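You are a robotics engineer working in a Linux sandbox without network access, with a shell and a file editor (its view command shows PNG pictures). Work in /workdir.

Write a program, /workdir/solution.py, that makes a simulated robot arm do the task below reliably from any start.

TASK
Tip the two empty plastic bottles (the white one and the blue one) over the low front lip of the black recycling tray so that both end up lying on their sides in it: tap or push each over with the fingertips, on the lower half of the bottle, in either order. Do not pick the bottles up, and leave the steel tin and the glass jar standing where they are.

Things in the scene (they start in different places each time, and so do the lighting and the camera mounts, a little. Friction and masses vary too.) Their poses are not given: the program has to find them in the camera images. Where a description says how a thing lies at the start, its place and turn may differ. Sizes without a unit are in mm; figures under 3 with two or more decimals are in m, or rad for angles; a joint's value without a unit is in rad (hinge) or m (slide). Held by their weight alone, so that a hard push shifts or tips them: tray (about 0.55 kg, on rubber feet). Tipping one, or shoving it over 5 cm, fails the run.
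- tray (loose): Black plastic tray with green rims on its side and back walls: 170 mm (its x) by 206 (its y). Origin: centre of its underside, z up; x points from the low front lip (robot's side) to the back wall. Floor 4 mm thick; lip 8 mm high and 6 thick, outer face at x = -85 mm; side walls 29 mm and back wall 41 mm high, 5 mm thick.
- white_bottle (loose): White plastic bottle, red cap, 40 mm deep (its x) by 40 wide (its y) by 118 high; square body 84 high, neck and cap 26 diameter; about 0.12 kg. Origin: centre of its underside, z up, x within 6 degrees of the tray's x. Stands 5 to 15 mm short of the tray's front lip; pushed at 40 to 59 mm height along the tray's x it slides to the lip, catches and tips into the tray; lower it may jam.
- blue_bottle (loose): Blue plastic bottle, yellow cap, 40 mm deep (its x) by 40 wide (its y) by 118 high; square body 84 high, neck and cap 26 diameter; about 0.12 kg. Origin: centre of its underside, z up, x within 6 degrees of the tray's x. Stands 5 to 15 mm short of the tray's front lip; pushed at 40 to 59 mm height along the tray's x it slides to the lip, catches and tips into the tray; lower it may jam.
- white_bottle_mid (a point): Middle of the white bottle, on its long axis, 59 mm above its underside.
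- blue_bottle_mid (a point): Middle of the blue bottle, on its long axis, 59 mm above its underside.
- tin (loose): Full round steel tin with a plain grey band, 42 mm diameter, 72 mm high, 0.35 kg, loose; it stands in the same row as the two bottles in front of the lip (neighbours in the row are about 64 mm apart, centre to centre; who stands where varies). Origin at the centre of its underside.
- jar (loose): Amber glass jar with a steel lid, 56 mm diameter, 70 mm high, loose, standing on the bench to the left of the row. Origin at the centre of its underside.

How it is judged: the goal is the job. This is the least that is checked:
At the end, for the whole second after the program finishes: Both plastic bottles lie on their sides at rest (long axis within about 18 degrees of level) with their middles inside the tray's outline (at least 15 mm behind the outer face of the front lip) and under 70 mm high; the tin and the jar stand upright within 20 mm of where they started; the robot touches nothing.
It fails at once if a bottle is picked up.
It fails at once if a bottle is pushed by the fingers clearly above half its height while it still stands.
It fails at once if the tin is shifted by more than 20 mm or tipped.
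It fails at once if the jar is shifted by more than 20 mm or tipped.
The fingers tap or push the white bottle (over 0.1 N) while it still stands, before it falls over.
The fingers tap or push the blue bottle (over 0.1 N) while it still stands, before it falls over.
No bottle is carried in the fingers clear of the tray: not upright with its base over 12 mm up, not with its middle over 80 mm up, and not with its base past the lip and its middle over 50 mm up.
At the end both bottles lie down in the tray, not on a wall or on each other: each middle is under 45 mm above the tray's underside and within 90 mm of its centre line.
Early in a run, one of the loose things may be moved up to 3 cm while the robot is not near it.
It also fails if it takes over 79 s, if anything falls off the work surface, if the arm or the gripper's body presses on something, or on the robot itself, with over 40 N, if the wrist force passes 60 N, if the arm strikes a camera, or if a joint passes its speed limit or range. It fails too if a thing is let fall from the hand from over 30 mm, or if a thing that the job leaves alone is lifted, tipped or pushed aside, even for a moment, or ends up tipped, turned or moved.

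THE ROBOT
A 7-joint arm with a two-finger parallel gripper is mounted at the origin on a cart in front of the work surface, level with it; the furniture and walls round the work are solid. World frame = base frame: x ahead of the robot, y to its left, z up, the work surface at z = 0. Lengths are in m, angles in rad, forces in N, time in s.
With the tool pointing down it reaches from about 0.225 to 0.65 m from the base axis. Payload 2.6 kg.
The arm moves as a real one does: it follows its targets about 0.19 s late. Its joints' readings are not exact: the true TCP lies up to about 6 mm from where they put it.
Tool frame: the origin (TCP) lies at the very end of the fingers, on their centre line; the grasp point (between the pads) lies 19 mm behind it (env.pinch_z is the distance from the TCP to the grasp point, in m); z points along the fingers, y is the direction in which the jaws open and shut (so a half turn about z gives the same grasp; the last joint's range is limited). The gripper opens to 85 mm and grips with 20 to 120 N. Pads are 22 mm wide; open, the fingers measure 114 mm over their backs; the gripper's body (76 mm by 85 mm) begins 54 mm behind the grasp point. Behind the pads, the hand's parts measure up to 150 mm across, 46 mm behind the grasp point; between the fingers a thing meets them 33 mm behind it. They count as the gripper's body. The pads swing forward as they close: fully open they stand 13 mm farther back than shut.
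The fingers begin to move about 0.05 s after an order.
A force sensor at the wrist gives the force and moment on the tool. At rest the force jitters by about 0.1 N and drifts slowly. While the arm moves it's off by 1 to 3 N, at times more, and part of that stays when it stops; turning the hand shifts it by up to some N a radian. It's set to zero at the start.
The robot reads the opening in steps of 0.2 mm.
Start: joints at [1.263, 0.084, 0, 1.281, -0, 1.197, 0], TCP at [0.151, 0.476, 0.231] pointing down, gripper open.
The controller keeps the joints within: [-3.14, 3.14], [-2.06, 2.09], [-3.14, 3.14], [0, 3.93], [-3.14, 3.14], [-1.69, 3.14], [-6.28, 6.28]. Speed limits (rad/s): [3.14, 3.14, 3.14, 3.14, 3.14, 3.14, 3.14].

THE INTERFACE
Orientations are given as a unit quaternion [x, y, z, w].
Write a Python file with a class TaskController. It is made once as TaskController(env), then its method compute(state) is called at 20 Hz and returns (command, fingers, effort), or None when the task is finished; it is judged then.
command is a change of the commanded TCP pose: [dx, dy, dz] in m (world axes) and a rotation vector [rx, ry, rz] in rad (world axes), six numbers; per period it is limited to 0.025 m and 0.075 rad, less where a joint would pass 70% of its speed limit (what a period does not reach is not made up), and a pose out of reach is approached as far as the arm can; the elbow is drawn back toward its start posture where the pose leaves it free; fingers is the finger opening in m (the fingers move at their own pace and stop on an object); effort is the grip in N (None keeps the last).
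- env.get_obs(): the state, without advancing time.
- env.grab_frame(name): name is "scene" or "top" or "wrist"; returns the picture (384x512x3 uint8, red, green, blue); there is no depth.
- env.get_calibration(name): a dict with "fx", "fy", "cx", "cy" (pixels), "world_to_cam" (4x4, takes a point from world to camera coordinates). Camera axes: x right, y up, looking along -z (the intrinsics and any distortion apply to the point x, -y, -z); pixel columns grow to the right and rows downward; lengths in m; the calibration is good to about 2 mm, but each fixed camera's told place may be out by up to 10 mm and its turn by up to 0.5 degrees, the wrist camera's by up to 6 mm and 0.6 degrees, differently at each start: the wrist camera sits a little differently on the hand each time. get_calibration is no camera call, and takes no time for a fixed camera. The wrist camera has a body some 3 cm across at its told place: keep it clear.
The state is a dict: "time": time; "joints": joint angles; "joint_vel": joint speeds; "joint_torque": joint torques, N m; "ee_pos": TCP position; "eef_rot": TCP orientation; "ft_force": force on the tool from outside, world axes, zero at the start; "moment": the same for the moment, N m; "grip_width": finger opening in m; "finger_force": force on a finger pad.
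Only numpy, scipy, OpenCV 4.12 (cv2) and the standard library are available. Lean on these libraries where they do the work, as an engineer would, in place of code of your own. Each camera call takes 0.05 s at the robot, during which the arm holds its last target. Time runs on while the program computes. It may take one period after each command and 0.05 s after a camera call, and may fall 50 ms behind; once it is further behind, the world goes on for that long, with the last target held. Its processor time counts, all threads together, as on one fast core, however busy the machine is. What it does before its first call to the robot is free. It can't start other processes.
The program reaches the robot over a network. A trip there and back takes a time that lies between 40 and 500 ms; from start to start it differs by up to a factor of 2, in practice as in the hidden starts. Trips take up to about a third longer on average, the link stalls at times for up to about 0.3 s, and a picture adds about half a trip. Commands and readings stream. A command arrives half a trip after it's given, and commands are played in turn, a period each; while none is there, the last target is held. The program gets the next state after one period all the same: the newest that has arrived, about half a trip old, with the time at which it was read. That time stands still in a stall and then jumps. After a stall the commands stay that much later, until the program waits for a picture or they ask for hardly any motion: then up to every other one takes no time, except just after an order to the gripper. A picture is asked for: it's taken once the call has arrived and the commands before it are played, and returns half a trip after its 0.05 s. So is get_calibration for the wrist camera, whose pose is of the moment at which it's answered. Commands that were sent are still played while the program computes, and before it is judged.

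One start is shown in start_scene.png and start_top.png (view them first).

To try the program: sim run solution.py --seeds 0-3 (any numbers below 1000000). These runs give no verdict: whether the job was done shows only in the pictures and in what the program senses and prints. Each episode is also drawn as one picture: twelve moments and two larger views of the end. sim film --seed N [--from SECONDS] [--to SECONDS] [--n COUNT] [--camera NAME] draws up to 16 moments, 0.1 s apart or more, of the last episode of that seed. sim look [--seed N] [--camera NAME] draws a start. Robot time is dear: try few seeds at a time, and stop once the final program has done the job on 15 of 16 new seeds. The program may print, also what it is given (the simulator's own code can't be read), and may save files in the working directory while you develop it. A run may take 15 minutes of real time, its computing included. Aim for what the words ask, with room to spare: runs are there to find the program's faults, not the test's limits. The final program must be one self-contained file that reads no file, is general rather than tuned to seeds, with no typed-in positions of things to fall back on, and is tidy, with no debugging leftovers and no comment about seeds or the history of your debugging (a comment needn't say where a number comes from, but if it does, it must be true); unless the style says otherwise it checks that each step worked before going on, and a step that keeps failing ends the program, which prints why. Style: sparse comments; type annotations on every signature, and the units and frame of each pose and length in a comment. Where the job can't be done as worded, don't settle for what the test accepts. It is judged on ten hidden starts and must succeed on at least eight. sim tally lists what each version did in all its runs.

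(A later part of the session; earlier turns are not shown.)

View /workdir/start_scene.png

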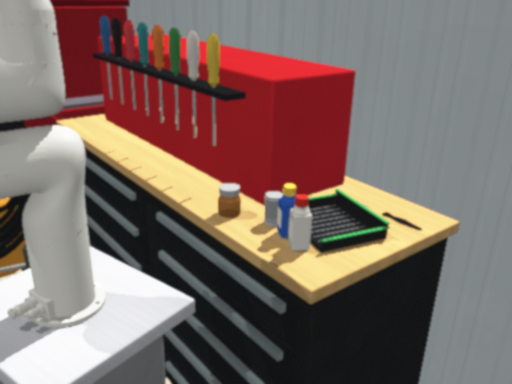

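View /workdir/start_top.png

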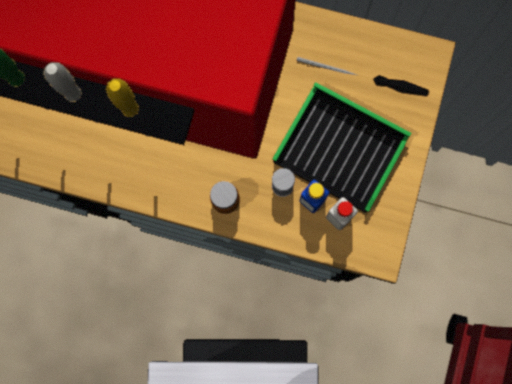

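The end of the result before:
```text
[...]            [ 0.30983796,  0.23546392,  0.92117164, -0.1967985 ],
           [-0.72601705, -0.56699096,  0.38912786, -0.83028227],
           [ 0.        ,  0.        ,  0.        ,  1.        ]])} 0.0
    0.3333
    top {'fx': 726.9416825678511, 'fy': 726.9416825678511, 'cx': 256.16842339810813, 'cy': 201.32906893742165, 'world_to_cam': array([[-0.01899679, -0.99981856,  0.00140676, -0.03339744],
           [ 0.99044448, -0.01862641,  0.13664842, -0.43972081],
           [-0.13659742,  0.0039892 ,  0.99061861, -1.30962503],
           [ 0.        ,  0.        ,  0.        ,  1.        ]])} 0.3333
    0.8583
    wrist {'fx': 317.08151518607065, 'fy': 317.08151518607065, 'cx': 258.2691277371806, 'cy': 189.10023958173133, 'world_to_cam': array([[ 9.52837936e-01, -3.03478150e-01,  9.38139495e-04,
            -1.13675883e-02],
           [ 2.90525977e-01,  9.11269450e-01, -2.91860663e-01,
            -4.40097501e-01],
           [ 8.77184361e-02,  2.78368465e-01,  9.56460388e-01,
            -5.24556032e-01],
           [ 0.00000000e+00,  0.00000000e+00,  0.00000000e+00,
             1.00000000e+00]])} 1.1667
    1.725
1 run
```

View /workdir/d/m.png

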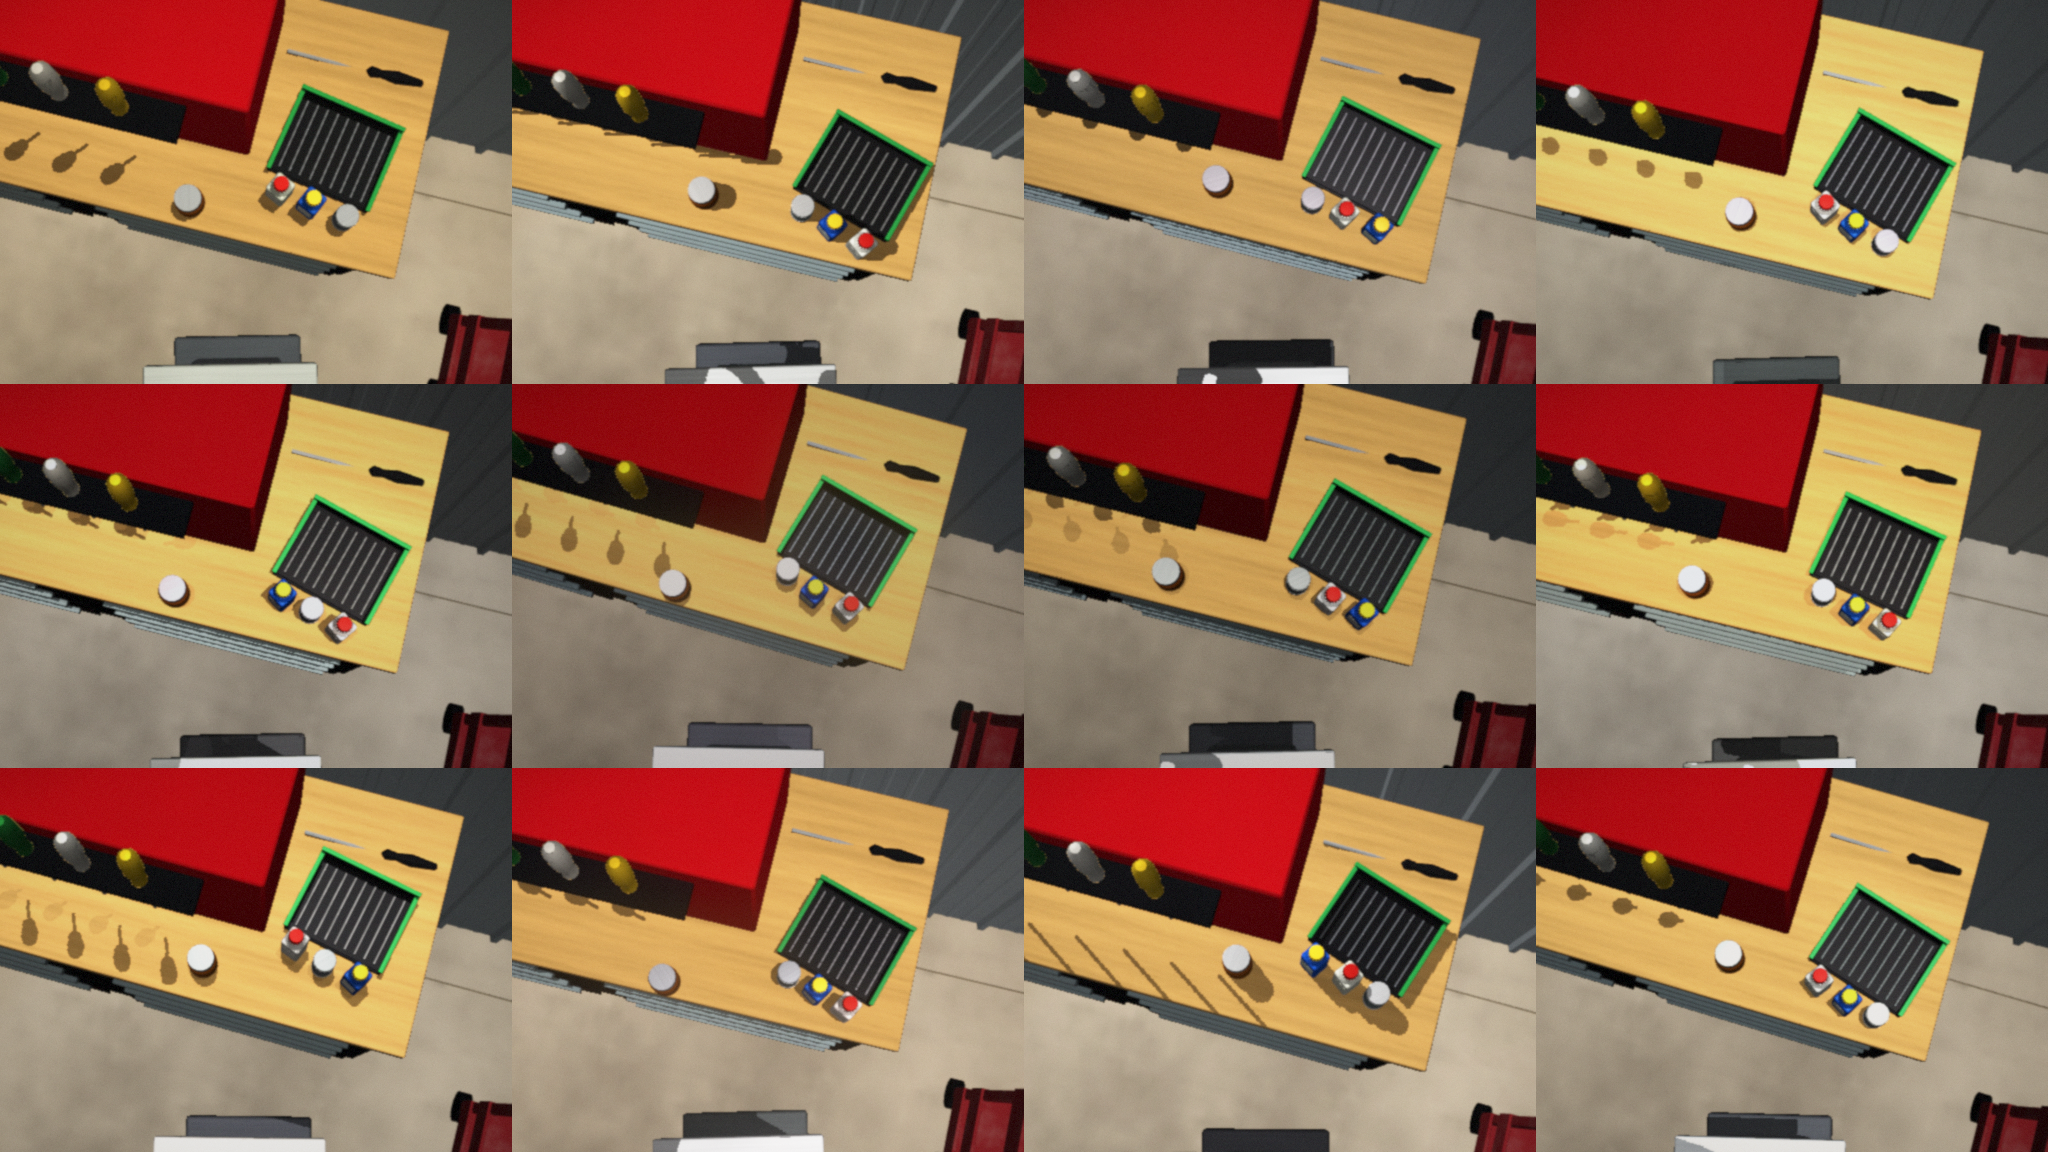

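```bash
cd /workdir; cat > kin.py <<'E'
import numpy as np
from scipy.spatial.transform import Rotation as R
from scipy.optimize import least_squares
al=np.array([0,-1,1,1,1,1,-1])*np.pi/2; a=[0,0,0,.0525,.0775,0,.076]; d=[.267,0,.293,0,.3425,0,.097]
def fk(q,L=0,all=False):
    T=np.eye(4);o=[]
    for i in range(7):
        A=np.eye(4);A[:3,:3]=R.from_euler('x',al[i]).as_matrix();A[0,3]=a[i]
        B=np.eye(4);B[:3,:3]=R.from_euler('z',q[i]).as_matrix();B[2,3]=d[i]
        T=T@A@B;o.append(T[:3,3].copy())
    T[:3,3]+=T[:3,2]*L
    return (T,o) if all else T
q0=np.array([1.263,.0838,0,1.2809,0,1.1971,0])
if __name__=='__main__':
  np.set_printoptions(precision=3,suppress=True)
  T=fk(q0);print(T);L=T[2,3]-.23128
  for tilt in (35,45,55,65):
    for p,yaw in (([.40,-.12,.05],-30),([.46,-.08,.045],-35),([.42,-.22,.045],-20),([.58,-.12,.05],-30),([.38,-.10,.15],-30)):
        Rt=R.from_euler('z',yaw,degrees=True)*R.from_euler('y',-tilt,degrees=True)*R.from_euler('x',np.pi)
        def f(q):
            T=fk(q,L);return np.r_[T[:3,3]-p,.3*(R.from_matrix(T[:3,:3])*Rt.inv()).as_rotvec(),1e-3*q[2]]
        s=least_squares(f,[-.3,.2,0,.6,0,-.3,0]);print(tilt,p,s.x,round(s.cost,6),fk(s.x,L,1)[1][5])
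E
python3 kin.py
```

```text
[[ 0.303  0.953  0.     0.151]
 [ 0.953 -0.303 -0.     0.476]
 [-0.     0.    -1.     0.405]
 [ 0.     0.     0.     1.   ]]
35 [0.4, -0.12, 0.05] [ 0.004  0.109  0.     0.285  0.697 -0.467 -0.196] 0.0 [0.22  0.001 0.229]
35 [0.46, -0.08, 0.045] [ 0.227  0.31  -0.     0.633  1.332 -0.454 -0.567] 0.0 [0.313 0.073 0.23 ]
35 [0.42, -0.22, 0.045] [-0.636  0.22  -0.     0.435 -0.421 -0.408  0.153] 0.0 [ 0.212 -0.157  0.223]
35 [0.58, -0.12, 0.05] [ 0.494  0.539 -0.546  0.91   0.686 -0.102 -0.092] 0.0 [ 0.395 -0.005  0.228]
35 [0.38, -0.1, 0.15] [-0.304 -0.499 -0.     0.231 -0.769  0.181  0.942] 0.0 [ 0.183 -0.057  0.346]
45 [0.4, -0.12, 0.05] [-0.002  0.278  0.     0.214  0.492 -0.842  0.043] 0.0 [ 0.186 -0.     0.188]
45 [0.46, -0.08, 0.045] [ 0.249  0.401  0.     0.497  0.94  -0.725 -0.11 ] 0.0 [0.264 0.067 0.183]
45 [0.42, -0.22, 0.045] [-0.624  0.354  0.     0.37  -0.28  -0.77   0.006] 0.0 [ 0.19  -0.137  0.182]
45 [0.58, -0.12, 0.05] [ 0.064  0.554 -0.     0.893  0.885 -0.531 -0.372] 0.0 [0.385 0.025 0.191]
45 [0.38, -0.1, 0.15] [ 0.283 -0.242  0.     0.262  1.401 -0.544 -0.738] 0.0 [0.206 0.06  0.301]
55 [0.4, -0.12, 0.05] [ 0.01   0.528 -0.     0.225  0.459 -1.227  0.162] 0.0 [0.165 0.002 0.144]
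55 [0.46, -0.08, 0.045] [ 0.273  0.567  0.     0.479  0.84  -1.017  0.08 ] 0.0 [0.239 0.067 0.138]
55 [0.42, -0.22, 0.045] [-0.629  0.553 -0.     0.372 -0.252 -1.134 -0.055] 0.0 [ 0.172 -0.125  0.138]
55 [0.58, -0.12, 0.05] [ 0.059  0.656 -0.     0.831  0.666 -0.818 -0.132] 0.0 [0.356 0.021 0.143]
55 [0.38, -0.1, 0.15] [ 0.277 -0.11  -0.     0.093  0.924 -0.828 -0.197] 0.0 [0.159 0.045 0.244]
65 [0.4, -0.12, 0.05] [ 0.014  0.79   0.     0.298  0.483 -1.566  0.245] 0.0 [0.152 0.002 0.097]
65 [0.46, -0.08, 0.045] [ 0.288  0.762  0.     0.524  0.831 -1.289  0.193] 0.0 [0.225 0.067 0.092]
65 [0.42, -0.22, 0.045] [-0.631  0.776  0.     0.434 -0.257 -1.464 -0.094] 0.0 [ 0.162 -0.119  0.091]
65 [0.58, -0.12, 0.05] [ 0.061  0.8    0.     0.851  0.598 -1.092 -0.032] 0.0 [0.341 0.021 0.095]
65 [0.38, -0.1, 0.15] [ 0.234  0.187 -0.     0.063  0.723 -1.226  0.091] 0.0 [0.137 0.033 0.196]
```

```bash
cd /workdir; cat > probe1.py <<'E'
import numpy as np, pickle, cv2
from scipy.spatial.transform import Rotation as R
def rot(yaw,tilt): return R.from_euler('z',yaw)*R.from_euler('y',-tilt)*R.from_euler('x',np.pi)
def bp(c,uv,z):
    T=np.linalg.inv(c['world_to_cam']);d=T[:3,:3]@[(uv[0]-c['cx'])/c['fx'],-(uv[1]-c['cy'])/c['fy'],-1]
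    return T[:3,3]+d*(z-T[2,3])/d[2]
class TaskController:
    def __init__(s, env):
        s.env=env; s.st=env.get_obs(); s.p=s.st['ee_pos'].copy(); s.r=R.from_quat(s.st['eef_rot']); s.g=s.run(); s.log=[]; s.w=0.
    def compute(s, st):
        s.st=st
        return next(s.g,None)
    def snap(s,tag,names=('wrist','top','scene')):
        for n in names:
            im=s.env.grab_frame(n); c=s.env.get_calibration(n); s.log.append((tag,n,im,c,s.env.get_obs()))
        print(tag,s.st['time'],s.st['ee_pos']-s.p,s.st['joints'].round(2),s.st['ft_force'].round(2),s.st['grip_width'])
    def move(s,p,r,T):
        p0,r0=s.p.copy(),s.r; rv=(r*r0.inv()).as_rotvec(); n=int(T*20); last=0
        for i in range(1,n+1):
            u=.5-.5*np.cos(np.pi*i/n); yield np.r_[(p-p0)*(u-last),rv*(u-last)],s.w,20.; last=u
        s.p,s.r=np.array(p),r
        for i in range(16): yield np.zeros(6),s.w,20.
    def run(s):
        s.snap('start',('top','scene'))
        c=s.log[0][3]; red=bp(c,(281,184),.118); yel=bp(c,(314,198),.118); print(red,yel)
        yaw=np.radians(-23); e=np.array([np.cos(yaw),np.sin(yaw),0])
        yield from s.move(np.array([.40,.15,.24]),rot(.3,.2),2.5)
        yield from s.move(np.r_[yel[:2],.18]-e*.03,rot(yaw,.4),2.5); s.snap('survey')
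        yield from s.move(np.r_[yel[:2],.13]-e*.08,rot(yaw,.85),2); s.snap('above')
        yield from s.move(np.r_[yel[:2],.04]-e*.07,rot(yaw,.85),2); s.snap('stand')
        s.w=.03
        yield from s.move(s.p,s.r,.5); s.snap('open',('wrist',))
        s.w=0
        yield from s.move(np.r_[red[:2],.04]-e*.07,rot(yaw,.85),2); s.snap('stand2')
        pickle.dump(s.log,open('d/p1.pkl','wb'))
E
sim run probe1.py --seeds 1; python3 -c "
import pickle,cv2,numpy as np
from scipy.spatial.transform import Rotation as R
np.set_printoptions(precision=4,suppress=True)
L=pickle.load(open('d/p1.pkl','rb'))
w=[l for l in L if l[1]=='wrist']
for l in w:
    T=np.eye(4);T[:3,:3]=R.from_quat(l[4]['eef_rot']).as_matrix();T[:3,3]=l[4]['ee_pos'];print((np.linalg.inv(T)@np.linalg.inv(l[3]['world_to_cam']))[:3].ravel())
im=[l[2] for l in w]+[l[2] for l in L if l[0]=='stand' and l[1]!='wrist']+[L[0][2],L[3][2]]
cv2.imwrite('d/m.png',np.vstack([np.hstack(im[i:i+3]) for i in (0,3,6)])[...,::-1])"
```

View /workdir/d/m.png

```text
seed 1: stopped at 11.70 s: the arm or the gripper's body pressed on something with over 40 N (11.7 s)
  peaks (forces smoothed over 0.04 s; joint_speed as a share of its limit): {'wrist_N': 8.32, 'joint_speed': 0.58}
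  printed:
    start 0.0 [0. 0. 0.] [ 1.26  0.08  0.    1.28  0.    1.2  -0.  ] [0. 0. 0.] 0.0855
    [ 0.45630367 -0.08479831  0.118     ] [ 0.43081992 -0.14105506  0.118     ]
    survey 7.4333 [-2.23213450e-05  6.03982363e-05 -1.04837270e-05] [-0.11 -0.4  -0.19  0.49 -0.24  0.5   0.28] [-1.77  0.54 -0.13] 0.0
seed 1 drawn, picture: /workdir/pics/film_2_1.png
1 run
Traceback (most recent call last):
  File "<string>", line 5, in <module>
    L=pickle.load(open('d/p1.pkl','rb'))
                  ~~~~^^^^^^^^^^^^^^^^^
FileNotFoundError: [Errno 2] No such file or directory: 'd/p1.pkl'
```

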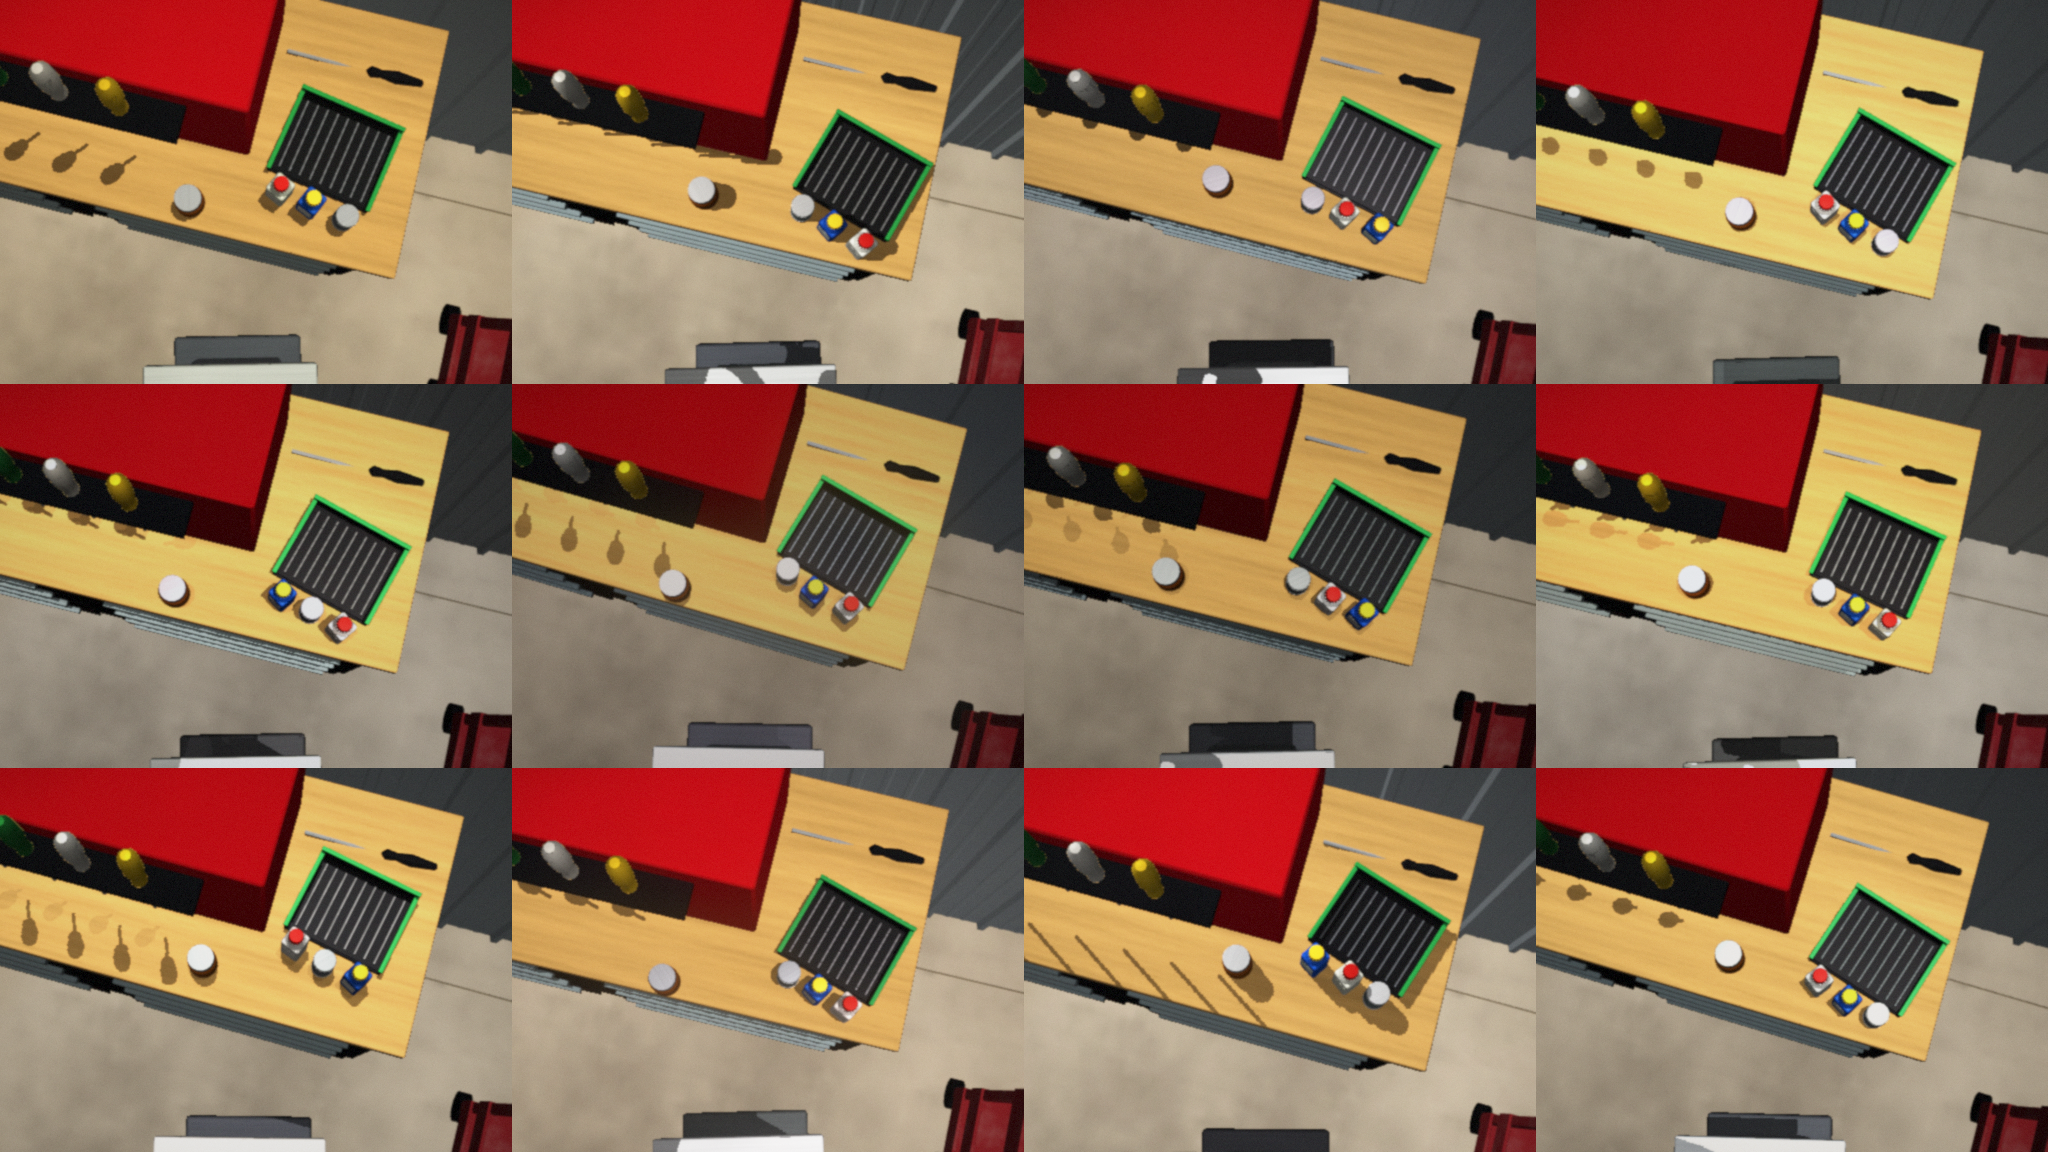

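View /workdir/pics/film_2_1.png

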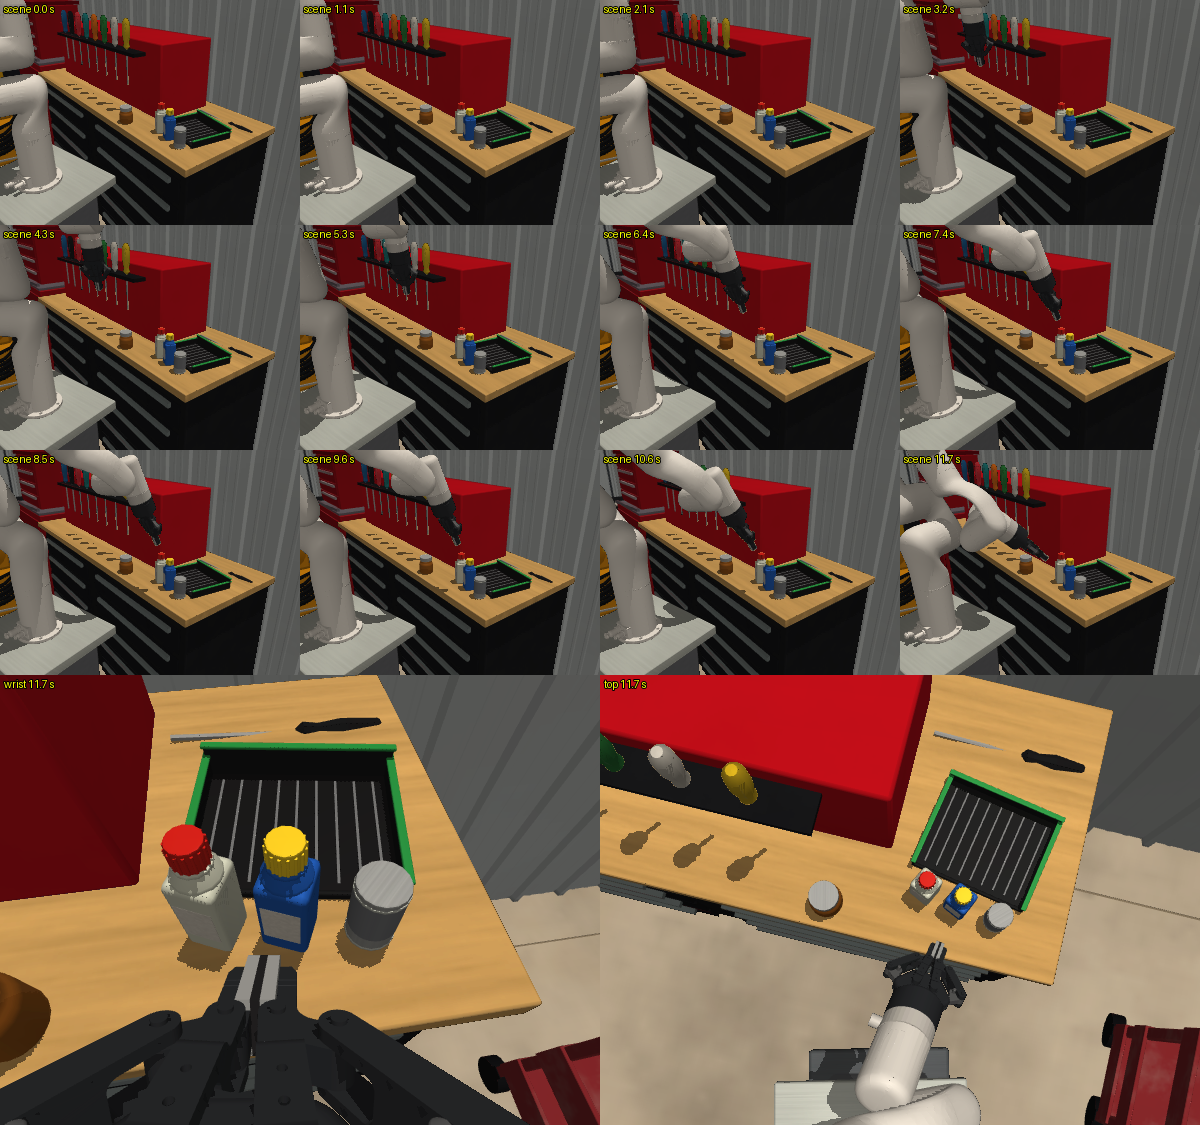

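```bash
cd /workdir; python3 - <<'E'
s=open('probe1.py').read()
s=s[:s.index("    def run(s):")]
s=s.replace("        s.st=st\n","        s.st=st\n        if round(st['time']*20)%15==0: print('  ',round(st['time'],1),st['joints'].round(2),st['ee_pos'].round(3))\n")
s=s.replace("        print(tag,","        pickle.dump(s.log,open('d/p1.pkl','wb'))\n        print(tag,")
s+='''    def run(s):
        s.snap('start',('top','scene'))
        c=s.log[0][3]; red=bp(c,(281,184),.118); yel=bp(c,(314,198),.118)
        yaw=np.radians(-23); e=np.array([np.cos(yaw),np.sin(yaw),0])
        def go(p,tilt,T):
            az=np.arctan2(p[1],p[0]); yield from s.move(p,rot(az,tilt)*R.from_euler('z',az-yaw),T)
        yield from s.move(np.array([.40,.15,.24]),rot(.3,.1),2.)
        yield from go(np.r_[yel[:2],.21]-e*.03,.35,2.); s.snap('survey')
        yield from go(np.r_[yel[:2],.14]-e*.045,.45,1.); s.snap('above',('wrist',))
        yield from go(np.r_[yel[:2],.042]-e*.06,.48,2); s.snap('stand')
        s.w=.012
        yield from s.move(s.p,s.r,.5); s.snap('open',('wrist',))
        s.w=0
        yield from go(np.r_[red[:2],.042]-e*.06,.48,2); s.snap('stand2',('wrist',))
'''
open('probe1.py','w').write(s)
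E
sim run probe1.py --seeds 1; python3 -c "
import pickle,cv2,numpy as np
from scipy.spatial.transform import Rotation as R
np.set_printoptions(precision=4,suppress=True)
L=pickle.load(open('d/p1.pkl','rb'))
w=[l for l in L if l[1]=='wrist']
for l in w:
    T=np.eye(4);T[:3,:3]=R.from_quat(l[4]['eef_rot']).as_matrix();T[:3,3]=l[4]['ee_pos'];print((np.linalg.inv(T)@np.linalg.inv(l[3]['world_to_cam']))[:3].ravel())
im=[l[2] for l in w]+[l[2] for l in L if l[0]=='stand' and l[1]!='wrist']+[L[0][2],L[3][2]]
cv2.imwrite('d/m2.png',np.vstack([np.hstack(im[i:i+3]) for i in (0,3,6)])[...,::-1])"
```

View /workdir/d/m2.png

```text
seed 1: ran (23.06 s)
  peaks (forces smoothed over 0.04 s; joint_speed as a share of its limit): {'wrist_N': 0.49, 'joint_speed': 0.18}
  printed:
       0.0 [ 1.26  0.08  0.    1.28  0.    1.2  -0.  ] [0.151 0.476 0.231]
    start 0.0 [0. 0. 0.] [ 1.26  0.08  0.    1.28  0.    1.2  -0.  ] [0. 0. 0.] 0.0855
       1.5 [ 1.26  0.07 -0.01  1.26 -0.    1.19  0.01] [0.156 0.47  0.231]
       2.3 [ 1.08 -0.2  -0.14  0.97 -0.05  1.13  0.11] [0.257 0.339 0.235]
       3.0 [ 0.78 -0.28 -0.3   0.9  -0.11  1.09  0.15] [0.378 0.18  0.239]
       3.8 [ 0.64 -0.26 -0.26  0.92 -0.08  1.07  0.13] [0.4  0.15 0.24]
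       4.5 [ 0.55 -0.29 -0.2   0.88 -0.08  1.05  0.13] [0.4   0.132 0.238]
       5.3 [ 0.27 -0.45 -0.25  0.66 -0.19  0.87  0.23] [ 0.403 -0.007  0.223]
       6.0 [ 0.01 -0.44 -0.29  0.59 -0.21  0.68  0.25] [ 0.403 -0.122  0.211]
    survey 6.4667 [-1.14331790e-05  6.37960002e-05 -2.47346342e-06] [-0.05 -0.43 -0.26  0.59 -0.18  0.67  0.23] [-1.92  0.66 -0.39] 0.0
       9.0 [-0.1  -0.43 -0.2   0.57 -0.14  0.64  0.2 ] [ 0.403 -0.129  0.206]
       9.8 [-0.18 -0.39 -0.15  0.35 -0.16  0.29  0.21] [ 0.39  -0.124  0.143]
    above 10.15 [-1.44913585e-05 -1.27662030e-05  3.77816160e-05] [-0.2  -0.38 -0.13  0.33 -0.14  0.27  0.2 ] [-1.8   0.44 -0.35] 0.0
       12.0 [-0.23 -0.35 -0.1   0.31 -0.11  0.2   0.17] [ 0.388 -0.123  0.126]
       12.7 [-0.29 -0.18 -0.04  0.24 -0.12 -0.06  0.19] [ 0.38  -0.12   0.076]
       13.5 [-0.42 -0.03  0.1   0.21 -0.03 -0.24  0.12] [ 0.376 -0.118  0.043]
       13.5 [-0.41 -0.03  0.1   0.21 -0.02 -0.24  0.12] [ 0.376 -0.118  0.042]
    stand 13.825 [-1.19403981e-05  7.65038867e-06  1.18802036e-05] [-0.41 -0.03  0.1   0.21 -0.02 -0.24  0.11] [-1.74  0.59 -0.52] 0.0
       16.5 [-0.4  -0.03  0.09  0.21 -0.02 -0.24  0.11] [ 0.376 -0.118  0.042]
    open 17.0583 [6.32237967e-06 8.90322313e-06 6.40693451e-06] [-0.39 -0.03  0.08  0.21 -0.02 -0.24  0.11] [-1.81  0.46 -0.28] 0.012
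       18.0 [-0.38 -0.03  0.08  0.21 -0.02 -0.24  0.11] [ 0.376 -0.118  0.042]
       18.0 [-0.38 -0.03  0.08  0.21 -0.02 -0.24  0.11] [ 0.376 -0.118  0.042]
       19.5 [-0.32 -0.01  0.1   0.23 -0.   -0.23  0.18] [ 0.389 -0.088  0.042]
       20.2 [-0.27  0.    0.11  0.25  0.01 -0.23  0.24] [ 0.4   -0.063  0.042]
    stand2 20.7333 [ 1.56143106e-05 -3.18577748e-05  2.70948661e-05] [-0.25  0.01  0.1   0.25  0.01 -0.23  0.25] [-1.75  0.24 -0.39] 0.0
seed 1 drawn, picture: /workdir/pics/film_3_1.png
1 run
[-0.0006  0.9565  0.2918  0.074   1.      0.0008 -0.0007  0.0113 -0.0009
  0.2918 -0.9565 -0.142 ]
[-0.0006  0.9565  0.2919  0.074   1.      0.0008 -0.0007  0.0113 -0.0009
  0.2919 -0.9565 -0.142 ]
[-0.0005  0.9565  0.2919  0.074   1.      0.0008 -0.0008  0.0113 -0.001
  0.2919 -0.9565 -0.142 ]
[-0.0006  0.9564  0.2919  0.074   1.      0.0008 -0.0008  0.0113 -0.001
  0.2919 -0.9564 -0.142 ]
[-0.0005  0.9565  0.2918  0.074   1.      0.0008 -0.0007  0.0113 -0.0009
  0.2918 -0.9565 -0.142 ]
```

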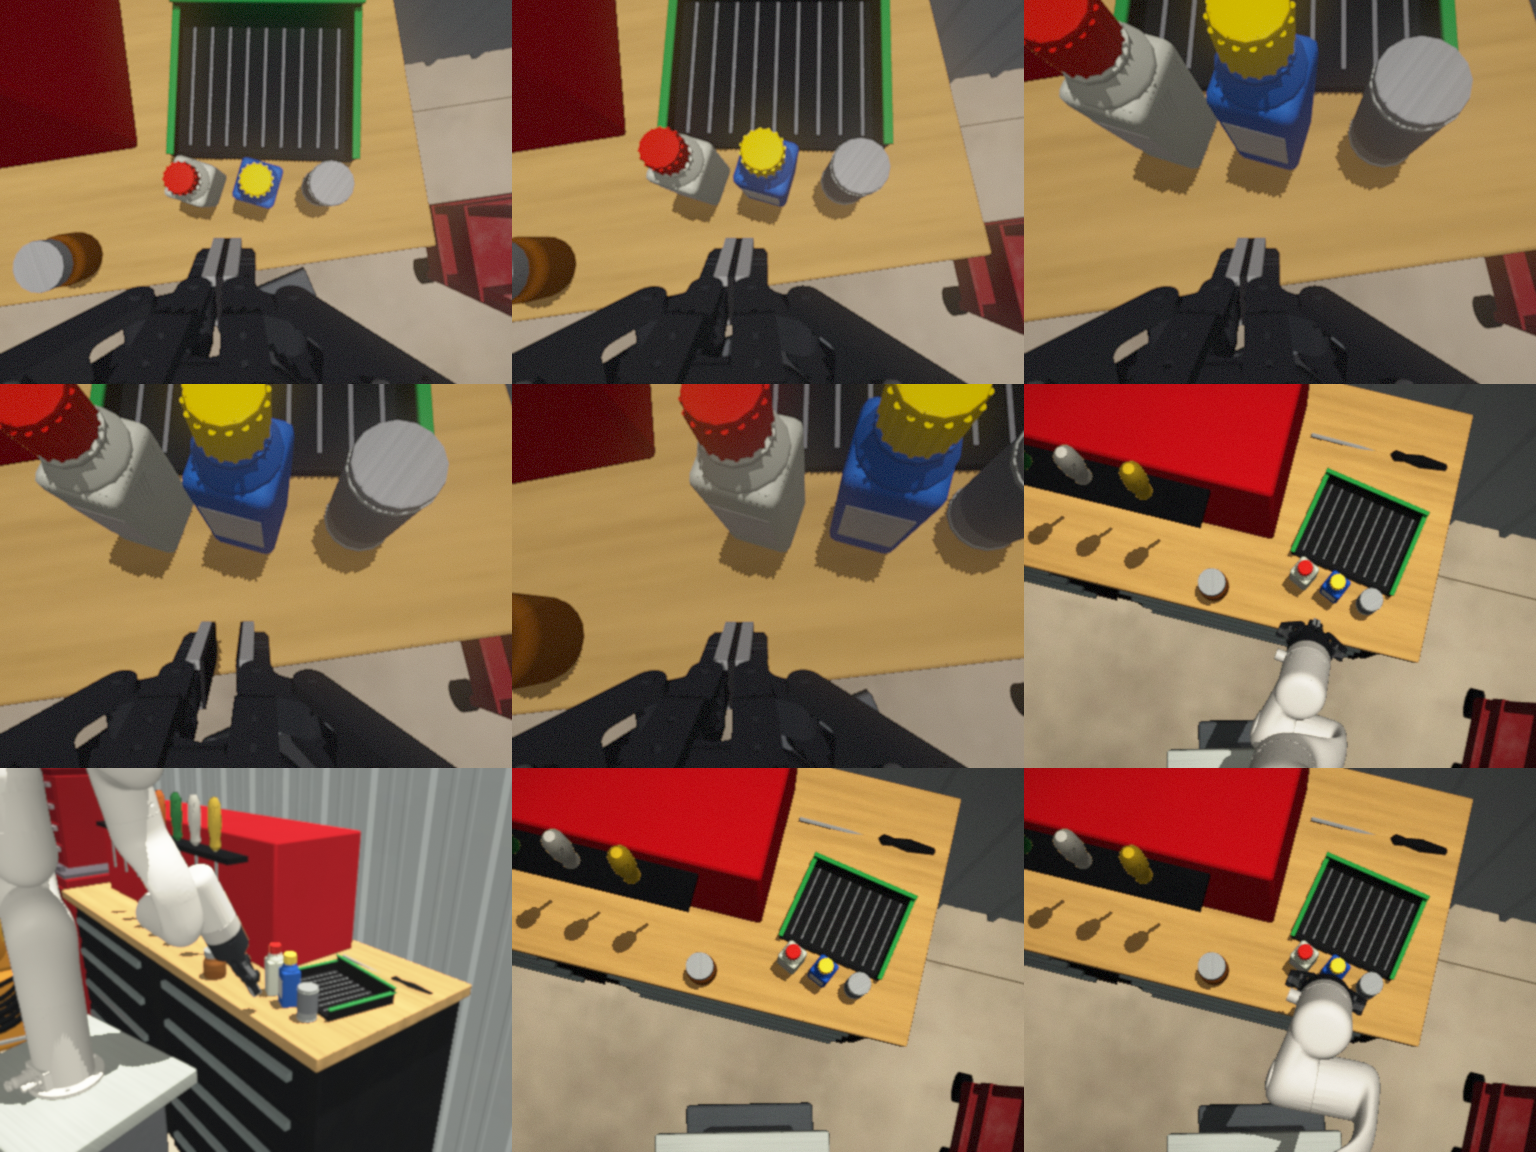

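```bash
cd /workdir; python3 - <<'E'
import cv2,numpy as np,pickle
ims=[cv2.imread(f'd/top_{s}.png')[40:290,150:440] for s in range(1,13)]
L=pickle.load(open('d/p1.pkl','rb'))
ims+=[l[2][30:280,110:400,::-1].copy() for l in L if l[1]=='wrist'][:3]
out=[]
for im in ims:
    h=cv2.cvtColor(cv2.GaussianBlur(im,(3,3),0),cv2.COLOR_BGR2HSV)
    o=im//3
    y=cv2.inRange(h,(22,190,90),(36,255,255));r=cv2.inRange(h,(0,160,50),(7,255,255))|cv2.inRange(h,(172,160,50),(180,255,255));g=cv2.inRange(h,(50,100,50),(85,255,255))
    o[y>0]=(0,255,255);o[r>0]=(0,0,255);o[g>0]=(0,255,0);out.append(o)
    w=cv2.inRange(h,(12,80,60),(35,185,255))>0
    print('wood',np.percentile(h[w],[1,50,99],axis=0).T.tolist(),'cap',np.median(h[y>0],axis=0))
cv2.imwrite('d/m.png',np.vstack([np.hstack(out[i:i+5]) for i in (0,5,10)]))
w=[l[2] for l in L if l[1]=='wrist']
cv2.imwrite('d/m2.png',cv2.resize(np.hstack([w[0][130:300,150:300],w[1][110:280,170:320]])[...,::-1],None,fx=5,fy=5,interpolation=cv2.INTER_NEAREST))
E
```

View /workdir/d/m.png

View /workdir/d/m2.png

```text
wood [[16.0, 19.0, 23.0], [97.0, 152.0, 161.0], [91.0, 217.0, 229.0]] cap [ 28. 197. 244.]
wood [[16.0, 19.0, 22.0], [100.0, 146.0, 158.0], [92.0, 222.0, 234.0]] cap [ 26. 206. 242.]
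wood [[16.0, 18.0, 24.0], [100.0, 144.0, 156.0], [98.0, 209.0, 224.0]] cap [ 26. 191. 240.]
wood [[18.0, 23.0, 28.0], [100.0, 130.0, 153.0], [108.0, 230.0, 232.0]] cap [ 30. 193. 232.]
wood [[17.0, 22.0, 29.0], [100.0, 136.0, 160.0], [93.0, 222.0, 226.0]] cap [nan nan nan]
wood [[16.0, 21.0, 28.0], [97.0, 136.0, 161.0], [86.0, 200.0, 205.0]] cap [nan nan nan]
wood [[17.0, 19.0, 23.0], [102.0, 148.0, 155.0], [85.0, 203.0, 210.0]] cap [ 29.  193.  207.5]
wood [[17.0, 22.0, 28.0], [101.0, 140.0, 162.0], [106.0, 228.0, 230.0]] cap [ 30.5 190.  225. ]
wood [[17.0, 20.0, 24.0], [101.0, 140.0, 157.0], [94.0, 232.0, 236.0]] cap [ 29. 192. 227.]
wood [[15.0, 18.0, 25.0], [97.0, 145.0, 160.0], [105.0, 222.0, 234.0]] cap [ 28. 190. 240.]
wood [[16.0, 19.0, 22.0], [100.0, 144.0, 155.0], [100.0, 220.0, 233.0]] cap [ 28. 202. 249.]
wood [[17.0, 19.0, 26.0], [100.5, 141.0, 157.0], [97.0, 227.0, 234.0]] cap [ 29.  191.5 196.5]
wood [[16.0, 19.0, 24.0], [91.0, 129.0, 142.0], [94.0, 196.0, 202.0]] cap [ 27. 210. 220.]
wood [[17.0, 19.0, 24.0], [85.0, 129.0, 143.0], [64.0, 192.0, 199.0]] cap [ 27. 221. 217.]
wood [[17.0, 19.0, 22.0], [97.0, 133.0, 149.0], [96.0, 182.0, 190.0]] cap [ 24. 212. 106.]
numpy/_core/fromnumeric.py:3860: RuntimeWarning: Mean of empty slice.
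  return _methods._mean(a, axis=axis, dtype=dtype,
numpy/_core/_methods.py:136: RuntimeWarning: invalid value encountered in divide
  ret = um.true_divide(
```

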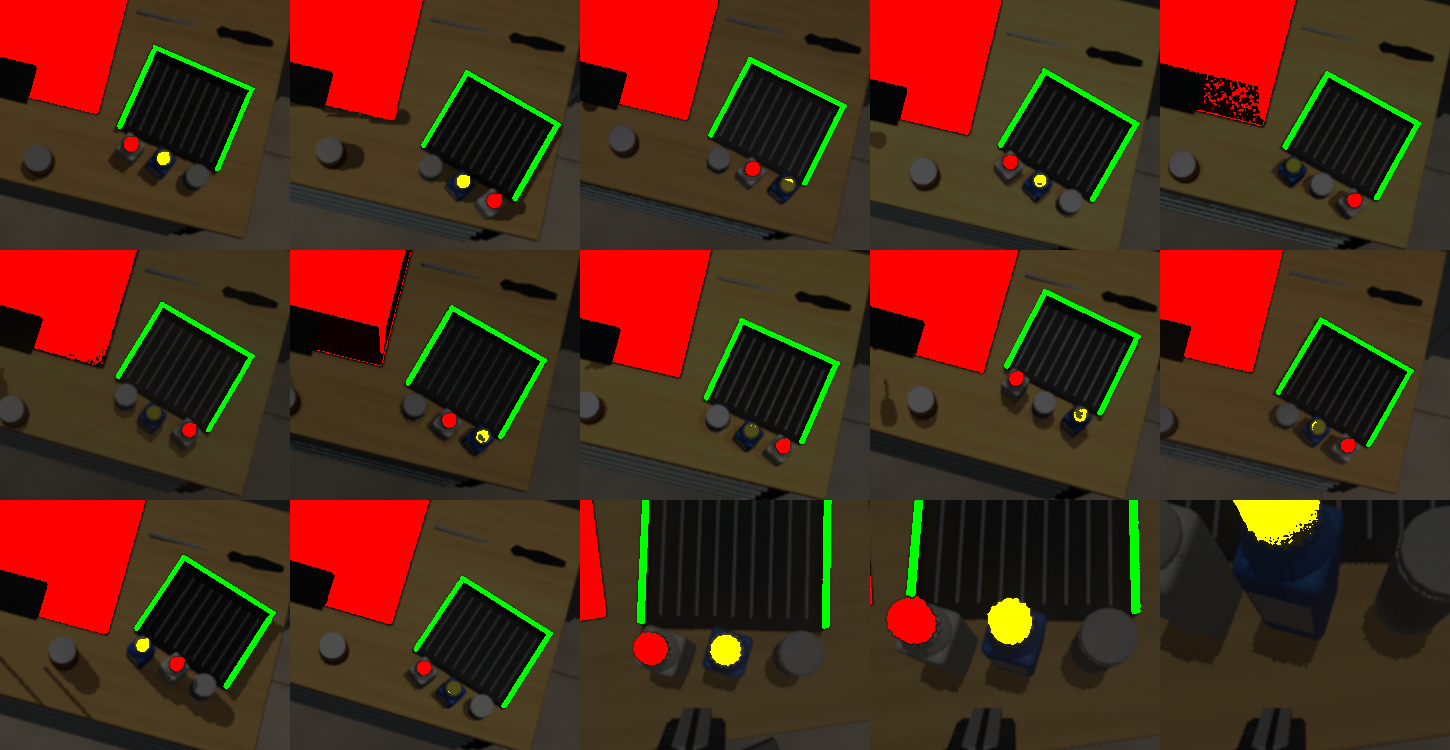

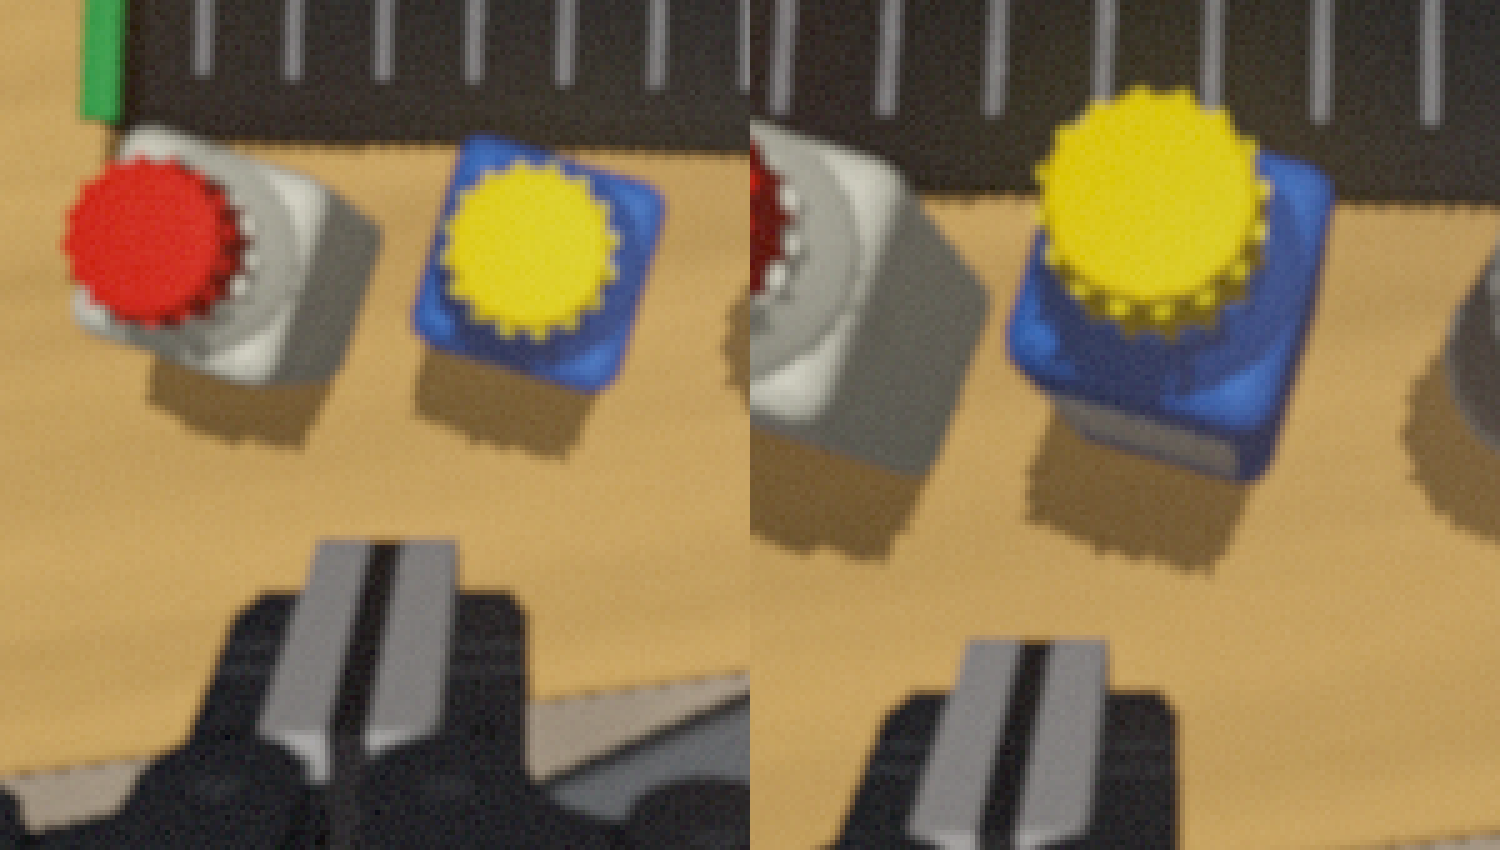

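```bash
cd /workdir; python3 - <<'E'
import cv2,numpy as np
out=[]
for s in range(1,13):
    im=cv2.imread(f'd/top_{s}.png');h=cv2.cvtColor(im,cv2.COLOR_BGR2HSV)
    g=cv2.inRange(h,(50,100,50),(85,255,255));g[:,:200]=0
    (cx,cy),(w,hh),a=cv2.minAreaRect(cv2.findNonZero(cv2.morphologyEx(g,cv2.MORPH_OPEN,np.ones((3,3)))))
    M=cv2.getRotationMatrix2D((cx,cy),a,4);M[:,2]+=(280-cx,-130-cy)
    out.append(cv2.warpAffine(im,M,(560,260),flags=cv2.INTER_CUBIC))
cv2.imwrite('d/m.png',np.vstack([np.hstack(out[i:i+3]) for i in (0,3,6,9)]))
E
```

View /workdir/d/m.png

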